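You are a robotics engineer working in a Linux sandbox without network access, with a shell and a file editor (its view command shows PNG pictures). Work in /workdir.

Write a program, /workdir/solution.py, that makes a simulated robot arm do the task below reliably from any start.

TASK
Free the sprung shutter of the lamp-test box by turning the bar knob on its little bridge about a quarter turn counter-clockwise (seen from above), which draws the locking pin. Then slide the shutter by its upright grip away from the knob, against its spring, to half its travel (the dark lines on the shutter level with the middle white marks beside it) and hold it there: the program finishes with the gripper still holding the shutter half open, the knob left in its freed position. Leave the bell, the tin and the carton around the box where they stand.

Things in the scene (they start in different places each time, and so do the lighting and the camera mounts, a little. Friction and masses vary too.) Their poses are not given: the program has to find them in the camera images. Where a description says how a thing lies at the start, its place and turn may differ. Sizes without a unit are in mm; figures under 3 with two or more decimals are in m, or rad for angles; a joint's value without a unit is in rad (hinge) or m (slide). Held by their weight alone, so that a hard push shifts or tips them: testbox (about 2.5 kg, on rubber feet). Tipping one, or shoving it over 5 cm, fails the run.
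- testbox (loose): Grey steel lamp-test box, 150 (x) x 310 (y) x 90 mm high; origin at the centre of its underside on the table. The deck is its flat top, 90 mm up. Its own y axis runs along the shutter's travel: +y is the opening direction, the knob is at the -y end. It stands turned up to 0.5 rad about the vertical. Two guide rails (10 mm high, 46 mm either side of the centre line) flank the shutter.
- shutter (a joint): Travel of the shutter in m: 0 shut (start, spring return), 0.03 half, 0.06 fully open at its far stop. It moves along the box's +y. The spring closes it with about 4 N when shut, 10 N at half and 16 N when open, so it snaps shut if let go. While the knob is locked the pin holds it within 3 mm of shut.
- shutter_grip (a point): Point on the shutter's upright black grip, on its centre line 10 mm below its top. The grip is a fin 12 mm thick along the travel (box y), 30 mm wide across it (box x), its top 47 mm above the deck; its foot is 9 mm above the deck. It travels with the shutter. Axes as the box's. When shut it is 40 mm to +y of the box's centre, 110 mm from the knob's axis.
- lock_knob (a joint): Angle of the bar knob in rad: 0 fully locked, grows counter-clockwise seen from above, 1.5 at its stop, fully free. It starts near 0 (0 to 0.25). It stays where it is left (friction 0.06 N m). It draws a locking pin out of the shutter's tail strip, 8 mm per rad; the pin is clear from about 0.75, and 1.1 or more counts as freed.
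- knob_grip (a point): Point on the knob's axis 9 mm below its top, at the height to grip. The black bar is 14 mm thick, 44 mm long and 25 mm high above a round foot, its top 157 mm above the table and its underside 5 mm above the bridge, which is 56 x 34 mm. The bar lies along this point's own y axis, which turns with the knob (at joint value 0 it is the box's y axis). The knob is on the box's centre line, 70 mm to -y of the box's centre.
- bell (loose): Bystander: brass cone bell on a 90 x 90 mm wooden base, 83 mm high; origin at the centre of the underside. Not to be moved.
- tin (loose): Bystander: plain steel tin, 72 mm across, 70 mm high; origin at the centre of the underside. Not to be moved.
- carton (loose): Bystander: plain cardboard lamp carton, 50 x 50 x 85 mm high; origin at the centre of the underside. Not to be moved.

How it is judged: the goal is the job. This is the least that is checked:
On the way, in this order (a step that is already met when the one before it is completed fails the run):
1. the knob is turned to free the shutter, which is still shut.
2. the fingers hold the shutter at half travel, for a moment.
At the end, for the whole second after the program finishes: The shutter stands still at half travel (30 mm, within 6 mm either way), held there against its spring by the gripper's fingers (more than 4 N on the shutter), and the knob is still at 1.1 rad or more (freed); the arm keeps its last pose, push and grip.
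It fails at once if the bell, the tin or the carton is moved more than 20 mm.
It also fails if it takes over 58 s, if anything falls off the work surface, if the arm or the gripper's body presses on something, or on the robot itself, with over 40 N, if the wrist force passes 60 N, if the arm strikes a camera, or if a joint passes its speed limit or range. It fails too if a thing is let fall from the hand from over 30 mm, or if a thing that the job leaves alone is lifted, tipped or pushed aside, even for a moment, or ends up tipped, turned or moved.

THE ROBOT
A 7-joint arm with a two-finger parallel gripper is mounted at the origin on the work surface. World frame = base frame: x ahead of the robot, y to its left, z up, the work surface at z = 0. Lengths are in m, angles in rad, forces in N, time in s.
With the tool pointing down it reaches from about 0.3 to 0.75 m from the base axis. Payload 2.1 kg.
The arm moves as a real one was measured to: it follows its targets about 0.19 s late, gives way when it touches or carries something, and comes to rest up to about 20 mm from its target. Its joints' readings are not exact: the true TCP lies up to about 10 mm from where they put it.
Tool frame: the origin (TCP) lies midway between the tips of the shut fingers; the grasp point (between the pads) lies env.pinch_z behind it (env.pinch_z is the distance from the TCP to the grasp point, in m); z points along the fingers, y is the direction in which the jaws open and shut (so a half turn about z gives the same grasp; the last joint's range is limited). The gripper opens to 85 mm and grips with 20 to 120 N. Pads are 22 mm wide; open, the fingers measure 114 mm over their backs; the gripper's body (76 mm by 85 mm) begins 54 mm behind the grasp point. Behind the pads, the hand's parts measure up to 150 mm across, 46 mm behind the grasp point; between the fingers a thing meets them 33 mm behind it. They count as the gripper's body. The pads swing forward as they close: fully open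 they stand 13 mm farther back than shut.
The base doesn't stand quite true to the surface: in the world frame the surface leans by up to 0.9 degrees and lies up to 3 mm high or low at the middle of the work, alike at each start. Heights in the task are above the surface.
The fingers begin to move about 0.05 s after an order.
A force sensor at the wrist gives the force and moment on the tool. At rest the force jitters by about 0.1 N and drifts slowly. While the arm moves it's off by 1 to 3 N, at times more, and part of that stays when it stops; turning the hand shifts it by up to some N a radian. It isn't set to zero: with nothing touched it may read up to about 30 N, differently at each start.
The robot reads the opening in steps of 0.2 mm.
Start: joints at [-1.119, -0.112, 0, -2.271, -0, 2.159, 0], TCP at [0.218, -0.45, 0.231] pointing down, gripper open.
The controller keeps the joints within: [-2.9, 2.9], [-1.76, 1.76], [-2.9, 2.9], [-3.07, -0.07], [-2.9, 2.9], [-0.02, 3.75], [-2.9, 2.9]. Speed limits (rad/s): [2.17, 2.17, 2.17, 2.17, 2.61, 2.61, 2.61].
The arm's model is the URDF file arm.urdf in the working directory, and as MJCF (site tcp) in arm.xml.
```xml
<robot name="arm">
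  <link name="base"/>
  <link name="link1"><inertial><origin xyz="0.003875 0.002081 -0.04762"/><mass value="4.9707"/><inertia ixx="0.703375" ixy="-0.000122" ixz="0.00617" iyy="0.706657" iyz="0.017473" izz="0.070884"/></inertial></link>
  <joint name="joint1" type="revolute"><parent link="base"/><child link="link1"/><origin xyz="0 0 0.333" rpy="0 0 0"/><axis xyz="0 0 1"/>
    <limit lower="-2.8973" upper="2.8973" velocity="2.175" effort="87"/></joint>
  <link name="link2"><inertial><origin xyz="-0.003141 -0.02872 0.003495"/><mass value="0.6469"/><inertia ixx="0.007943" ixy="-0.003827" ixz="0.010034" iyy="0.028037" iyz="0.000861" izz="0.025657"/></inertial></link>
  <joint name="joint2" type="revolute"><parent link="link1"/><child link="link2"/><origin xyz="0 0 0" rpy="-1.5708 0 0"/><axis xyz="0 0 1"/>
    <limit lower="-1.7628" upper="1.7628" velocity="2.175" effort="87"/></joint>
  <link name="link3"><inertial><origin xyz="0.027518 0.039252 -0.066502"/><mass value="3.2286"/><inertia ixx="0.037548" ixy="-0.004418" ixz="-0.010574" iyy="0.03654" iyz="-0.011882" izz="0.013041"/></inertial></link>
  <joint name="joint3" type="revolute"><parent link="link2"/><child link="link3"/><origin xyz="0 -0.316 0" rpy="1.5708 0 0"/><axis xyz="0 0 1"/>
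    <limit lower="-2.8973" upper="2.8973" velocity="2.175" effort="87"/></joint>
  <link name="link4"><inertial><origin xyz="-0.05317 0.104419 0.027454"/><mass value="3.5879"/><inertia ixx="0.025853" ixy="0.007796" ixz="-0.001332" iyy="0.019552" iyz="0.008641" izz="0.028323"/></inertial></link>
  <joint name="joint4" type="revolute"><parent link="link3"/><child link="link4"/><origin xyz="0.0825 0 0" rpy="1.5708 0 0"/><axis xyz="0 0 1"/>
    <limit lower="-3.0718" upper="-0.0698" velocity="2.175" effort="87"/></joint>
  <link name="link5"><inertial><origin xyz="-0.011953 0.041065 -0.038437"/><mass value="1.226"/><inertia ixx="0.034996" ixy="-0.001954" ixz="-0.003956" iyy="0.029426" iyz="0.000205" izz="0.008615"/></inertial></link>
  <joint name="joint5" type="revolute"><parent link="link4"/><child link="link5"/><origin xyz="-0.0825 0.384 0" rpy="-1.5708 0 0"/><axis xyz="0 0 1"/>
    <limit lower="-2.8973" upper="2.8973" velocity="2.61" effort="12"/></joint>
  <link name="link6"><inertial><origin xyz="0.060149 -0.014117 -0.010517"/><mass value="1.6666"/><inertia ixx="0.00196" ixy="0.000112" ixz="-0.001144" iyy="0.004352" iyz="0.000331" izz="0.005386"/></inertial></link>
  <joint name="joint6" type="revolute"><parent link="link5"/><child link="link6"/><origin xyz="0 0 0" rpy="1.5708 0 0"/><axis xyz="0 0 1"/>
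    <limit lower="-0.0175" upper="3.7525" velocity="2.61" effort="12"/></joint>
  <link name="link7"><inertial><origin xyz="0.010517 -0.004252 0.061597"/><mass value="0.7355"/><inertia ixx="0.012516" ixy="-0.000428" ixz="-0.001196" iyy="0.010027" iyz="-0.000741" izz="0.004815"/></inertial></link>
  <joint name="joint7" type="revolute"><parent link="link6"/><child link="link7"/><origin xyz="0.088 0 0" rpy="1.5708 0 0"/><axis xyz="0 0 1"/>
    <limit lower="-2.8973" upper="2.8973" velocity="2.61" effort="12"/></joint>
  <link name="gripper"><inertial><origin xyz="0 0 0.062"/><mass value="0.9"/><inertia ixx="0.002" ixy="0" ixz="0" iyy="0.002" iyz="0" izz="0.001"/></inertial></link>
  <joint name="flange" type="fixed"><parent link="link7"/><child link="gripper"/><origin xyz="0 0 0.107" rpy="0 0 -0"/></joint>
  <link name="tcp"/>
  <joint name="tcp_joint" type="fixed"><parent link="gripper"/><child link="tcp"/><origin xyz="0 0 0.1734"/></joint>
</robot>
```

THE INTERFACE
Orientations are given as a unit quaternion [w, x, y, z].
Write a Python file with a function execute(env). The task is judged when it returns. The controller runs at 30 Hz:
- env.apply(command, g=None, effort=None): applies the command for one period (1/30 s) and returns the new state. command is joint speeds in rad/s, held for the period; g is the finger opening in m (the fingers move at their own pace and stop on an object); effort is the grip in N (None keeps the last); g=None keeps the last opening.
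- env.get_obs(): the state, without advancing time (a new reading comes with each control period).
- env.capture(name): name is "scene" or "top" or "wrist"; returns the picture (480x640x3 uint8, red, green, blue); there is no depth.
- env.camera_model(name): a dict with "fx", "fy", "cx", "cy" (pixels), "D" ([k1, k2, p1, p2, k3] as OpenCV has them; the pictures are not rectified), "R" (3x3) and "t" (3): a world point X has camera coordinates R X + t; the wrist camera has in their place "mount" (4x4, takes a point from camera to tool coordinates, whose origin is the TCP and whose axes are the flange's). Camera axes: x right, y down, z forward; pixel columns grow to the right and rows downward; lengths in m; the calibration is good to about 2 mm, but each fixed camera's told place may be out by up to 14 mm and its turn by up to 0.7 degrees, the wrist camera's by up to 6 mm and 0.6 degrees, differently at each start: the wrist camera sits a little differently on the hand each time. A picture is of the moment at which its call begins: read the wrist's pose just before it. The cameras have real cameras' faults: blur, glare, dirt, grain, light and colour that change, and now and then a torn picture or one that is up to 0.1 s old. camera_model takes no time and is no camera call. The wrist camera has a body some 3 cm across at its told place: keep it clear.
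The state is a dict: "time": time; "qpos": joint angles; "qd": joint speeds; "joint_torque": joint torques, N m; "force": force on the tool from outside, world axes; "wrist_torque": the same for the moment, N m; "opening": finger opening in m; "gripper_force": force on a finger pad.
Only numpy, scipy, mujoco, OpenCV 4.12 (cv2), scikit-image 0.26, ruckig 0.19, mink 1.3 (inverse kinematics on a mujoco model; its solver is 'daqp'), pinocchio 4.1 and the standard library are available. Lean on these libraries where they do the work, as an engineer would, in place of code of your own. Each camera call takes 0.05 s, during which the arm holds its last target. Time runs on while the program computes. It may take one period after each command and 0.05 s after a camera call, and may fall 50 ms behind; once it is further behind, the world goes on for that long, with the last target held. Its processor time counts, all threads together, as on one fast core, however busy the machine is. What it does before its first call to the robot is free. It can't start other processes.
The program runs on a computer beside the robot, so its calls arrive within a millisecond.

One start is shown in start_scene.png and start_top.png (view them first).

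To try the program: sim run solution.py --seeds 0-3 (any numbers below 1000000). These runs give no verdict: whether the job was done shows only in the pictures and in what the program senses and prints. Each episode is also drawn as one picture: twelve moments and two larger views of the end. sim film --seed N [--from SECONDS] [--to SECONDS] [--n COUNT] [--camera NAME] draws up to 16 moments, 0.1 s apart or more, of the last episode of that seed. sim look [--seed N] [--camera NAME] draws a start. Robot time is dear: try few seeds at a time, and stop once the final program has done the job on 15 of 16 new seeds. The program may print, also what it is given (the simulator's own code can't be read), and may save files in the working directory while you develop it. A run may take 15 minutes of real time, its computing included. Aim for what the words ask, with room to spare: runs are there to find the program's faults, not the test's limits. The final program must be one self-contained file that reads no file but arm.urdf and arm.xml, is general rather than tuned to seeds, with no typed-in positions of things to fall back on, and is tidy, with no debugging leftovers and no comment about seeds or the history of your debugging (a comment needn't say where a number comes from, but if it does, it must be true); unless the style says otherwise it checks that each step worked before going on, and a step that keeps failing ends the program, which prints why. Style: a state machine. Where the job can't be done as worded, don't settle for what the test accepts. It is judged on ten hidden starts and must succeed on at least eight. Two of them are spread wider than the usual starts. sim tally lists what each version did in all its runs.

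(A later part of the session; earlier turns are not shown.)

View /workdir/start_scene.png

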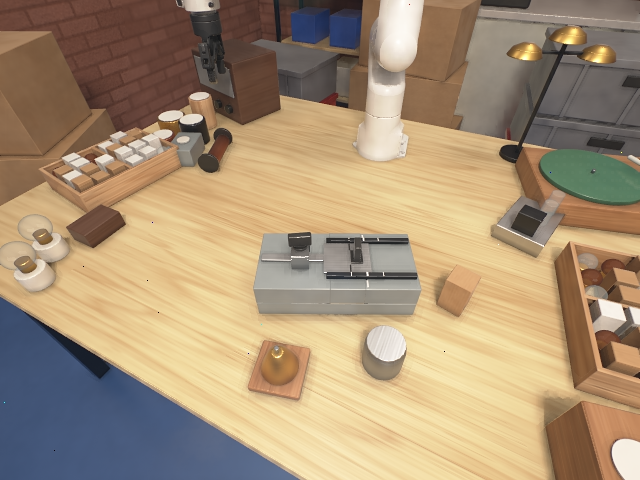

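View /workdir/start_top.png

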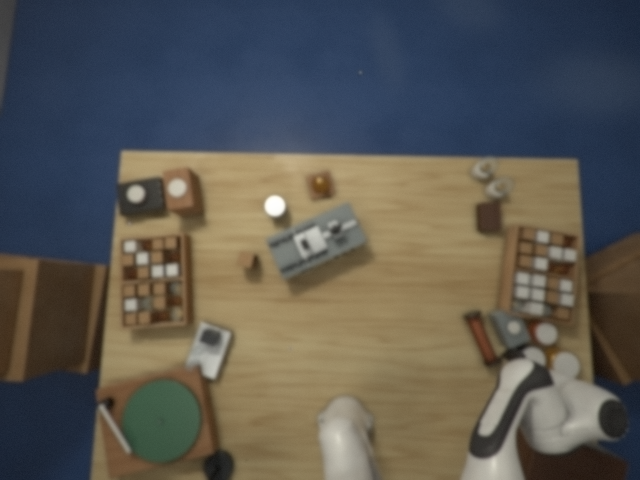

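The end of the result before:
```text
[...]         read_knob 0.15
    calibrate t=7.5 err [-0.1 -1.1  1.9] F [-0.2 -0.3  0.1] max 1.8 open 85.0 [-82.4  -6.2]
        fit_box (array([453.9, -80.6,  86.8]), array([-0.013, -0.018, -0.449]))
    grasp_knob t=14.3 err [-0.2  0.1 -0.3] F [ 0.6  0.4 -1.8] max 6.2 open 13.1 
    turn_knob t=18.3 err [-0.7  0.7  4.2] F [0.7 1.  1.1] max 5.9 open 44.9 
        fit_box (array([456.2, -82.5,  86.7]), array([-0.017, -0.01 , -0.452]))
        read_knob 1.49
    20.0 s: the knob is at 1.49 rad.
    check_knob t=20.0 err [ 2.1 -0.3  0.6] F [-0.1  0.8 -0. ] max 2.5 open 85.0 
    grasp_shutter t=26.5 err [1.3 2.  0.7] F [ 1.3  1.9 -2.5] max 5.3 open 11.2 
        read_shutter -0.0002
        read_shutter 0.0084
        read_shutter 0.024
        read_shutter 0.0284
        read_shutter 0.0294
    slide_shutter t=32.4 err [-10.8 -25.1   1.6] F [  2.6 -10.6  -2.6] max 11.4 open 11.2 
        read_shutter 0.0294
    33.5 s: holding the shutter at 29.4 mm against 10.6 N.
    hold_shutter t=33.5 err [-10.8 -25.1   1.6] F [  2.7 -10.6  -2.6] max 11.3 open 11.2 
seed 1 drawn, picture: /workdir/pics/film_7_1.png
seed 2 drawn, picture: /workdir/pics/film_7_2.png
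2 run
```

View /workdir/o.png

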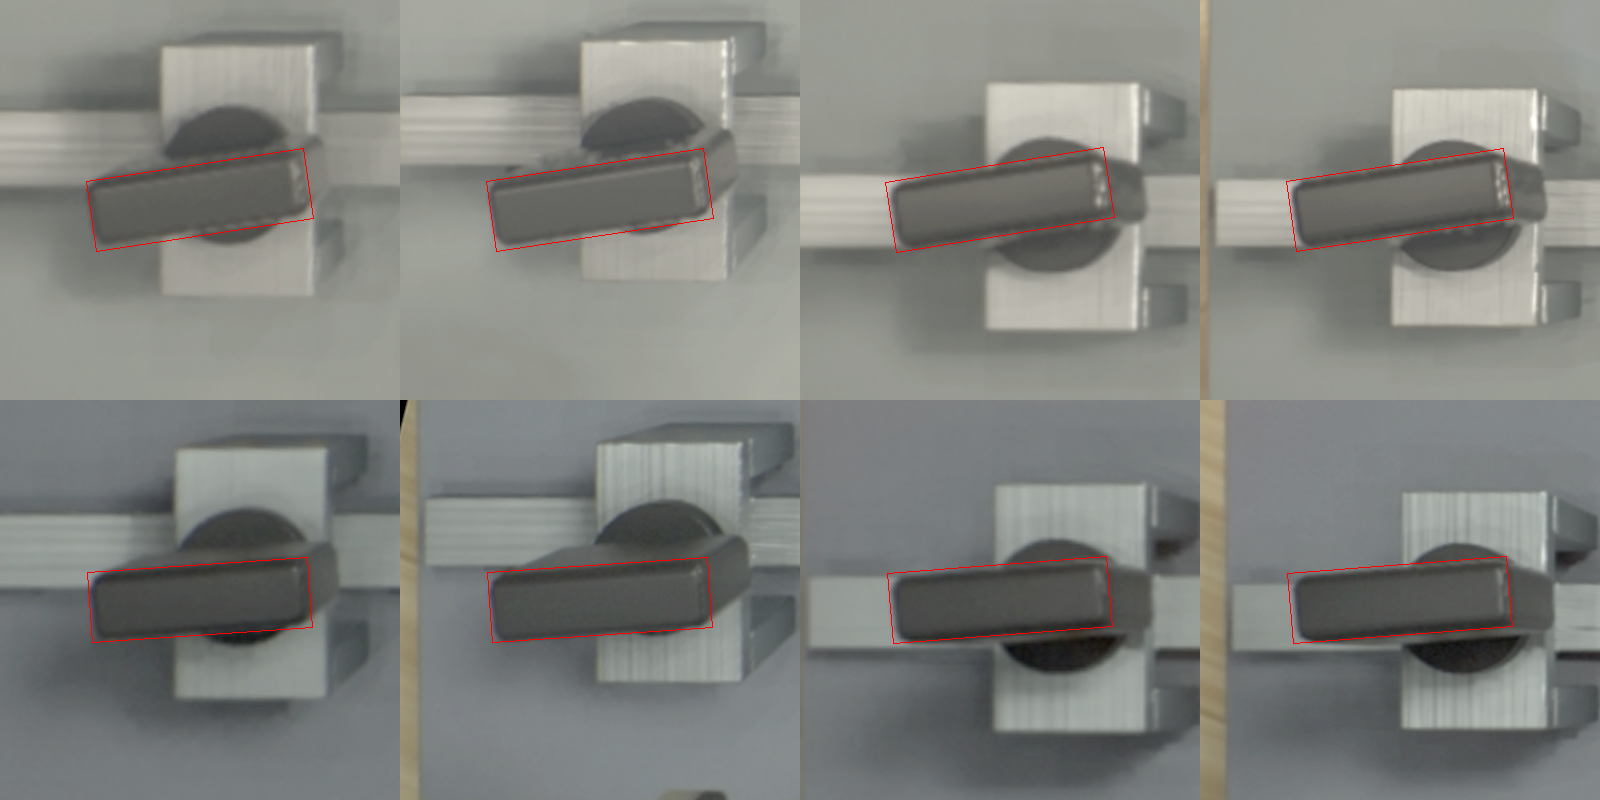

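```bash
cd /workdir; cat > ends.py <<'E'
import pickle,sys,cv2,numpy as np
rows=[]
for f in sys.argv[1:]:
    V=pickle.load(open(f,'rb'))['V']
    k=[v for v in V if v[0]=='read_knob'][-1]; s=[v for v in V if v[0]=='read_shutter']
    rows.append(np.hstack([k[1][0],s[0][1][0],s[-1][1][0]]))
cv2.imwrite('o.png',np.vstack(rows)[...,::-1])
E
python3 ends.py data/run*; python3 - <<'E'
import pickle,glob,numpy as np
from scipy.spatial.transform import Rotation
np.set_printoptions(suppress=True,linewidth=150)
L=pickle.load(open(sorted(glob.glob('data/run*'))[0],'rb'))['L']
for s,g,T,F,q in L[250::8]:
    e=Rotation.from_matrix(T[:3,:3]@(Rotation.from_rotvec([0,0,g[3]]).as_matrix()@np.diag([1,-1,-1])).T).as_rotvec()
    print('%.1f'%s['time'],(g*[1e3,1e3,1e3,1]).round(2),((T[:3,3]-g[:3])*1e3).round(1),e.round(3),F.round(1),s['wrist_torque'].round(2),round(s['opening']*1e3,1),round(s['gripper_force']))
E
```

View /workdir/o.png

View /workdir/pics/film_7_2.png

```text
9.2 [ 432.8  -148.68  192.72   -1.87] [-2.6 -2.   0.5] [-0.005 -0.011  0.003] [-0.1 -0.3 -0.3] [ 0.01 -0.2   0.05] 85.0 0
9.7 [ 425.66 -143.91  185.73   -1.87] [ 4.5 -6.4  7.3] [-0.005 -0.011  0.   ] [ 0.1 -0.8  0.2] [-0.01 -0.23  0.05] 85.0 0
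9.9 [ 422.52 -141.81  182.67   -1.87] [ 0.8 -1.6  2. ] [0.001 0.006 0.008] [-0.4 -0.8 -0.4] [ 0.02 -0.2   0.04] 85.0 0
10.2 [ 422.52 -141.81  182.67   -1.87] [-1.4  1.  -2. ] [0.002 0.008 0.012] [-0.1 -0.4 -0.2] [ 0.02 -0.21  0.04] 85.0 0
10.5 [ 422.52 -141.81  182.67   -1.87] [-0.5  0.7 -1. ] [-0.     0.003  0.012] [-0.1 -0.5 -0.1] [ 0.01 -0.23  0.04] 85.0 0
10.7 [ 422.52 -141.82  182.47   -1.87] [-0.3  0.6  0. ] [-0.001  0.001  0.012] [0.1 0.1 0. ] [ 0.01 -0.2   0.04] 79.4 0
11.0 [ 422.61 -141.97  174.41   -1.87] [-0.4  0.8  7.3] [-0.001 -0.001  0.009] [ 0.3 -0.2  0.2] [ 0.01 -0.22  0.06] 45.1 0
11.3 [ 422.81 -142.35  154.96   -1.87] [-2.5  1.3 18.8] [-0.004 -0.008  0.003] [0.  0.2 0.8] [ 0.03 -0.19  0.04] 44.9 0
11.5 [ 422.96 -142.63  140.76   -1.87] [-2.9  0.8 12. ] [-0.003 -0.009 -0.   ] [-0.1  0.  -0.4] [ 0.01 -0.18  0.04] 44.9 0
11.8 [ 422.99 -142.67  138.68   -1.87] [-0.8 -0.1 -0.9] [-0.002 -0.006 -0.001] [0.2 0.3 0.4] [ 0.01 -0.2   0.05] 44.9 0
12.1 [ 422.99 -142.67  138.68   -1.87] [-1.   0.3 -3.5] [-0.001 -0.003 -0.   ] [0.  0.  0.3] [ 0.   -0.21  0.05] 44.9 0
12.3 [ 422.99 -142.67  138.68   -1.87] [-0.1  0.2 -2.8] [-0.002 -0.004  0.   ] [ 0.2 -0.   0.2] [ 0.02 -0.21  0.04] 44.9 0
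12.6 [ 422.99 -142.67  138.68   -1.87] [ 1.7 -0.5 -1.4] [-0.003 -0.008 -0.   ] [-0.  -0.2 -0. ] [ 0.02 -0.21  0.04] 44.9 0
12.9 [ 422.99 -142.67  138.68   -1.87] [ 2.3 -0.7 -0.9] [-0.003 -0.009 -0.   ] [-0.2 -0.   0.2] [ 0.01 -0.2   0.04] 44.9 0
13.1 [ 422.99 -142.67  138.68   -1.87] [ 2.  -0.6 -0.9] [-0.003 -0.008 -0.   ] [-0.1  0.   0.3] [ 0.02 -0.2   0.04] 44.9 0
13.4 [ 422.99 -142.67  138.68   -1.87] [ 1.  -0.2 -0.8] [-0.001 -0.002 -0.   ] [-0.1  0.1  0.2] [ 0.   -0.21  0.04] 44.9 0
13.7 [ 422.99 -142.67  138.68   -1.87] [ 0.5 -0.1 -0.6] [ 0.  0. -0.] [-0.2 -0.   0.2] [-0.01 -0.21  0.03] 44.9 0
13.9 [ 422.99 -142.67  138.68   -1.87] [ 0.5 -0.1 -0.5] [ 0.     0.001 -0.   ] [ 0.2  0.2 -0.1] [ 0.02 -0.21  0.05] 34.2 0
14.2 [ 422.99 -142.67  138.68   -1.87] [-0.2  0.1 -0.3] [ 0.001  0.003 -0.   ] [ 0.6  0.1 -1.6] [-0.11 -0.53  0.09] 13.1 40
14.5 [ 422.99 -142.67  138.68   -1.85] [-0.2  0.2 -0.3] [ 0.001  0.003 -0.018] [ 0.8  0.1 -1.8] [-0.14 -0.52  0.08] 13.1 40
14.7 [ 422.99 -142.67  138.68   -1.7 ] [-0.2  0.2 -0.3] [ 0.001  0.003 -0.136] [ 0.8 -0.7 -1.8] [-0.39 -0.56 -0.04] 13.1 40
15.0 [ 422.99 -142.67  138.68   -1.47] [-0.2  0.2 -0.3] [ 0.001  0.003 -0.188] [ 2.  -1.7 -4.1] [-0.52 -1.09 -0.06] 13.1 40
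15.3 [ 422.99 -142.67  138.68   -1.23] [ 0.1  0.2 -0.3] [ 0.001  0.003 -0.183] [ 2.6 -0.6 -4.4] [-0.48 -1.04 -0.05] 13.1 40
15.5 [ 422.99 -142.67  138.68   -0.99] [ 0.4  0.2 -0.3] [ 0.001  0.003 -0.17 ] [ 2.9 -1.7 -4.1] [-0.47 -0.99 -0.05] 13.1 40
15.8 [ 422.99 -142.67  138.68   -0.75] [ 0.6  0.3 -0.3] [ 0.001  0.003 -0.155] [ 3.6 -0.4 -3.3] [-0.53 -0.92 -0.07] 13.1 40
16.1 [ 422.99 -142.67  138.68   -0.59] [ 0.8  0.5 -0.3] [ 0.001  0.003 -0.075] [ 4.1 -0.7 -3.8] [-0.54 -0.87 -0.05] 13.1 40
16.3 [ 422.99 -142.67  138.68   -0.57] [ 0.9  0.6 -0.3] [0.001 0.003 0.023] [ 4.1 -0.7 -4.1] [-0.58 -0.87 -0.05] 13.1 40
16.6 [ 422.99 -142.67  138.68   -0.57] [ 0.9  0.6 -0.3] [0.001 0.003 0.035] [ 4.  -0.7 -4.2] [-0.59 -0.83 -0.06] 13.1 40
16.9 [ 422.99 -142.67  138.68   -0.57] [ 0.9  0.6 -0.4] [0.001 0.003 0.035] [ 3.4  0.6 -2.9] [ 0.56 -0.92 -0.03] 14.4 1
17.1 [ 422.99 -142.67  138.68   -0.57] [ 0.9  0.5 -0.3] [0.001 0.003 0.035] [ 0.3  0.6 -0.1] [ 0.12 -0.09  0.01] 44.9 0
17.4 [ 422.99 -142.67  139.57   -0.57] [ 0.8  0.1 -1.2] [0.001 0.003 0.028] [0.2 0.8 0.1] [ 0.11 -0.11  0.01] 44.9 0
17.7 [ 422.99 -142.67  157.78   -0.57] [  1.1   0.  -17.6] [0.001 0.004 0.015] [ 0.1  0.4 -0.3] [ 0.1  -0.1   0.02] 44.9 0
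17.9 [ 422.99 -142.67  188.55   -0.57] [  1.8  -0.2 -24.7] [0.002 0.006 0.004] [-0.3  0.3 -0.4] [ 0.1  -0.12  0.01] 44.9 0
18.2 [ 422.99 -142.67  199.92   -0.57] [ 0.1  0.4 -1. ] [ 0.    -0.001 -0.001] [1.1 0.1 0.8] [ 0.11 -0.1   0.02] 44.9 0
18.5 [ 427.96 -137.79  200.72   -0.56] [-6.9 -3.8  8.1] [-0.001 -0.005 -0.013] [0.  0.8 0.3] [ 0.11 -0.06 -0.  ] 65.4 0
18.7 [ 459.26 -107.13  205.27   -0.48] [-30.8 -23.2   4. ] [-0.001 -0.006 -0.06 ] [ 0.2 -0.2  0.4] [0.01 0.03 0.02] 85.0 0
19.0 [473.01 -93.66 207.27  -0.45] [-10.3  -1.7   6.6] [-0.003 -0.018 -0.012] [ 1.4  2.1 -0.5] [ 0.2  -0.15  0.02] 85.0 0
19.3 [473.02 -93.65 207.27  -0.45] [4.  8.3 4.3] [-0.002 -0.012  0.01 ] [0.3 0.5 0.4] [ 0.1  -0.1   0.01] 85.0 0
19.5 [473.02 -93.65 207.27  -0.45] [4.3 5.3 1.5] [-0.    -0.003  0.004] [ 0.4  0.7 -0.1] [ 0.13 -0.08  0.01] 85.0 0
19.8 [473.02 -93.65 207.27  -0.45] [2.4 0.6 0.7] [ 0.001  0.001 -0.006] [0.2 0.5 0.3] [ 0.08 -0.08 -0.01] 85.0 0
20.3 [473.03 -93.03 206.94  -0.45] [ 2.1 -0.9  0.9] [ 0.001  0.001 -0.008] [ 0.3  0.9 -0.1] [ 0.09 -0.08  0.02] 85.0 0
20.5 [473.26 -70.3  194.75  -0.45] [  1.7 -22.6  12.2] [ 0.001  0.003 -0.004] [0.4 0.3 0. ] [ 0.01 -0.11  0.  ] 85.0 0
20.8 [473.5  -45.69 181.54  -0.45] [ -1.3 -18.7  11.3] [0.003 0.021 0.01 ] [0.5 1.1 0.4] [ 0.12 -0.13  0.02] 85.0 0
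21.1 [473.51 -44.68 181.    -0.45] [-3.1  6.7 -1.8] [0.002 0.024 0.014] [0.4 2.  0.1] [ 0.19 -0.13  0.02] 85.0 0
21.3 [473.51 -44.68 181.    -0.45] [-2.   6.4 -3.3] [0.001 0.016 0.007] [-0.1  1.2  0.3] [ 0.12 -0.11  0.01] 85.0 0
21.6 [473.51 -44.68 181.    -0.45] [ 0.4  2.7 -2.5] [ 0.001  0.006 -0.001] [-0.   0.5  0.1] [ 0.1  -0.11 -0.  ] 85.0 0
21.9 [473.51 -44.68 181.    -0.45] [ 1.2  0.2 -2.2] [ 0.     0.002 -0.006] [0.4 0.2 0.2] [ 0.11 -0.09  0.03] 85.0 0
22.1 [473.51 -44.68 181.    -0.45] [ 1.4 -0.2 -1.6] [ 0.     0.001 -0.007] [0.4 0.3 0.3] [ 0.1  -0.08  0.02] 85.0 0
22.4 [473.51 -44.68 181.    -0.45] [ 1.6 -0.2 -0.2] [ 0.    -0.002 -0.007] [0.3 0.5 0.3] [ 0.1  -0.09  0.01] 85.0 0
22.7 [473.52 -44.71 179.41  -0.45] [ 1.3 -0.1  1.5] [ 0.    -0.002 -0.007] [-0.1  0.   0.1] [ 0.11 -0.1   0.03] 65.8 0
22.9 [473.54 -44.98 166.13  -0.45] [-0.6  0.3 12. ] [ 0.    -0.001 -0.007] [-0.1 -0.1  0.4] [ 0.11 -0.1   0.02] 44.9 0
23.2 [473.58 -45.4  145.    -0.45] [-3.6  1.  20.2] [-0.    -0.007 -0.007] [-0.1  0.1  0.9] [ 0.12 -0.08  0.01] 44.9 0
23.5 [473.63 -45.81 124.06  -0.45] [-2.5  0.8 16.7] [-0.001 -0.009 -0.006] [0.1 0.4 0.6] [ 0.12 -0.08  0.02] 44.9 0
23.7 [473.65 -46.05 112.08  -0.45] [ 0.2 -0.2  6.1] [-0.001 -0.006 -0.002] [0.5 0.3 0.8] [ 0.12 -0.08  0.01] 44.9 0
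24.0 [473.65 -46.07 111.01  -0.45] [ 0.  -0.5 -4.8] [-0.  0. -0.] [-0.3 -0.  -0.2] [ 0.1  -0.08  0.01] 44.9 0
24.3 [473.65 -46.07 111.01  -0.45] [-0.  -0.5 -5.1] [0.    0.001 0.   ] [0.  0.4 0.4] [ 0.11 -0.09  0.02] 44.9 0
24.5 [473.65 -46.07 111.01  -0.45] [ 0.3 -0.5 -4.9] [-0.  0.  0.] [-0.1  0.2  0.5] [ 0.12 -0.08 -0.  ] 44.9 0
24.8 [473.65 -46.07 111.01  -0.45] [ 1.8 -0.6 -2.9] [-0.    -0.004  0.   ] [-0.1  0.2 -0.1] [ 0.12 -0.09  0.01] 44.9 0
25.1 [473.65 -46.07 111.01  -0.45] [ 2.9 -0.7 -0.5] [-0.001 -0.009  0.   ] [-0.3  0.3  0. ] [ 0.12 -0.09  0.03] 44.9 0
25.3 [473.65 -46.07 111.01  -0.45] [ 3.2 -0.8  0.1] [-0.001 -0.011  0.   ] [-0.   0.2 -0.1] [ 0.12 -0.09  0.02] 44.9 0
25.6 [473.65 -46.07 111.01  -0.45] [ 1.6 -0.4 -0.2] [-0.001 -0.005  0.001] [-0.3  0.1  0.5] [ 0.11 -0.08  0.03] 44.9 0
25.9 [473.65 -46.07 111.01  -0.45] [ 0.5 -0.  -0.1] [-0.    -0.001  0.001] [0.1 0.2 0.2] [ 0.11 -0.09  0.01] 44.9 0
26.1 [473.65 -46.07 111.01  -0.45] [0.3 0.  0.1] [-0.    -0.001  0.001] [ 0.   0.  -0.1] [ 0.11 -0.1   0.02] 34.2 0
26.4 [473.65 -46.07 111.01  -0.45] [1.3 2.1 0.6] [-0.001 -0.002  0.007] [ 2.   0.5 -2.9] [-0.5  -0.38 -0.02] 11.2 44
26.8 [473.94 -45.47 111.    -0.45] [1.  1.4 0.7] [-0.001 -0.002  0.007] [ 1.8  1.  -2.5] [ 0.03 -0.45 -0.02] 11.2 44
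27.1 [476.36 -40.49 110.91  -0.45] [-1.4 -3.5  0.8] [-0.001 -0.002  0.007] [ 1.7  0.3 -2.7] [-0.25 -0.39 -0.03] 11.2 44
27.4 [480.22 -32.57 110.76  -0.45] [ -5.2 -11.2   0.9] [-0.001 -0.002  0.007] [ 1.4 -2.6 -2.9] [-1.06 -0.29 -0.03] 11.2 44
27.6 [484.07 -24.63 110.61  -0.45] [ -8.9 -18.8   1.1] [-0.001 -0.002  0.009] [ 0.4 -6.2 -3.6] [-1.86 -0.09 -0.08] 11.2 43
27.9 [486.54 -19.56 110.51  -0.45] [ -9.  -19.2   1.2] [-0.002 -0.002  0.01 ] [ 0.1 -7.  -3.1] [-2.08 -0.04 -0.1 ] 11.2 44
28.1 [486.86 -18.91 110.5   -0.45] [ -7.9 -17.3   1.1] [-0.002 -0.001  0.009] [ 0.1 -7.  -3. ] [-2.11  0.04 -0.08] 11.2 44
28.4 [486.86 -18.91 110.5   -0.45] [ -7.9 -17.3   1.2] [-0.002 -0.     0.009] [ 0.1 -6.9 -2.9] [-2.1   0.04 -0.09] 11.2 44
28.8 [487.31 -17.98 110.48  -0.45] [ -8.3 -18.3   1.2] [-0.002 -0.     0.009] [ 0.1 -7.  -2.9] [-2.13  0.04 -0.09] 11.2 44
29.1 [490.03 -12.39 110.38  -0.45] [-10.3 -22.4   1.3] [-0.003 -0.     0.009] [ 0.1 -7.9 -3.2] [-2.23  0.05 -0.08] 11.2 43
29.4 [493.84  -4.54 110.23  -0.45] [-11.4 -25.2   1.4] [-0.004  0.     0.009] [-0.2 -8.9 -2.7] [-2.48  0.11 -0.08] 11.2 43
29.6 [496.08   0.07 110.14  -0.45] [-10.9 -24.5   1.5] [-0.005  0.002  0.009] [-1.1 -9.8 -2.5] [-2.65  0.2  -0.06] 11.2 43
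29.9 [496.3    0.51 110.13  -0.45] [-10.  -23.    1.5] [-0.005  0.003  0.009] [ -1.9 -10.   -2.5] [-2.68  0.23 -0.04] 11.2 43
30.2 [496.3    0.51 110.13  -0.45] [-10.  -23.    1.5] [-0.005  0.003  0.009] [-1.9 -9.9 -2.4] [-2.66  0.22 -0.04] 11.2 43
30.6 [496.94   1.83 110.11  -0.45] [-10.7 -24.3   1.5] [-0.005  0.003  0.008] [ -1.8 -10.   -2.4] [-2.68  0.24 -0.04] 11.2 43
30.9 [498.65   5.35 110.04  -0.45] [-11.5 -26.2   1.5] [-0.006  0.003  0.008] [ -1.8 -10.5  -2.5] [-2.79  0.24 -0.03] 11.2 43
31.1 [498.92   5.9  110.03  -0.45] [-10.7 -24.7   1.5] [-0.006  0.004  0.008] [ -1.8 -10.8  -2.2] [-2.82  0.27 -0.04] 11.2 43
31.4 [498.92   5.9  110.03  -0.45] [-10.6 -24.6   1.5] [-0.006  0.004  0.008] [ -2.  -10.7  -2.3] [-2.81  0.27 -0.02] 11.2 43
31.8 [499.37   6.82 110.02  -0.45] [-11.1 -25.5   1.6] [-0.006  0.004  0.008] [ -2.  -10.8  -2.3] [-2.84  0.29 -0.02] 11.2 43
32.1 [499.62   7.34 110.01  -0.45] [-10.9 -25.3   1.6] [-0.006  0.004  0.008] [ -2.3 -10.7  -2.4] [-2.86  0.29 -0.03] 11.2 43
32.3 [499.62   7.34 110.01  -0.45] [-10.8 -25.1   1.6] [-0.006  0.004  0.008] [ -2.2 -10.7  -2.4] [-2.86  0.3  -0.03] 11.2 43
32.8 [499.62   7.34 110.01  -0.45] [-10.8 -25.1   1.6] [-0.006  0.004  0.008] [ -2.3 -10.8  -2.4] [-2.87  0.29 -0.03] 11.2 43
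33.0 [499.62   7.34 110.01  -0.45] [-10.8 -25.1   1.6] [-0.006  0.004  0.008] [ -2.4 -10.7  -2.3] [-2.85  0.29 -0.04] 11.2 43
33.3 [499.62   7.34 110.01  -0.45] [-10.8 -25.1   1.6] [-0.006  0.004  0.008] [ -2.4 -10.7  -2.4] [-2.86  0.29 -0.02] 11.2 43
```

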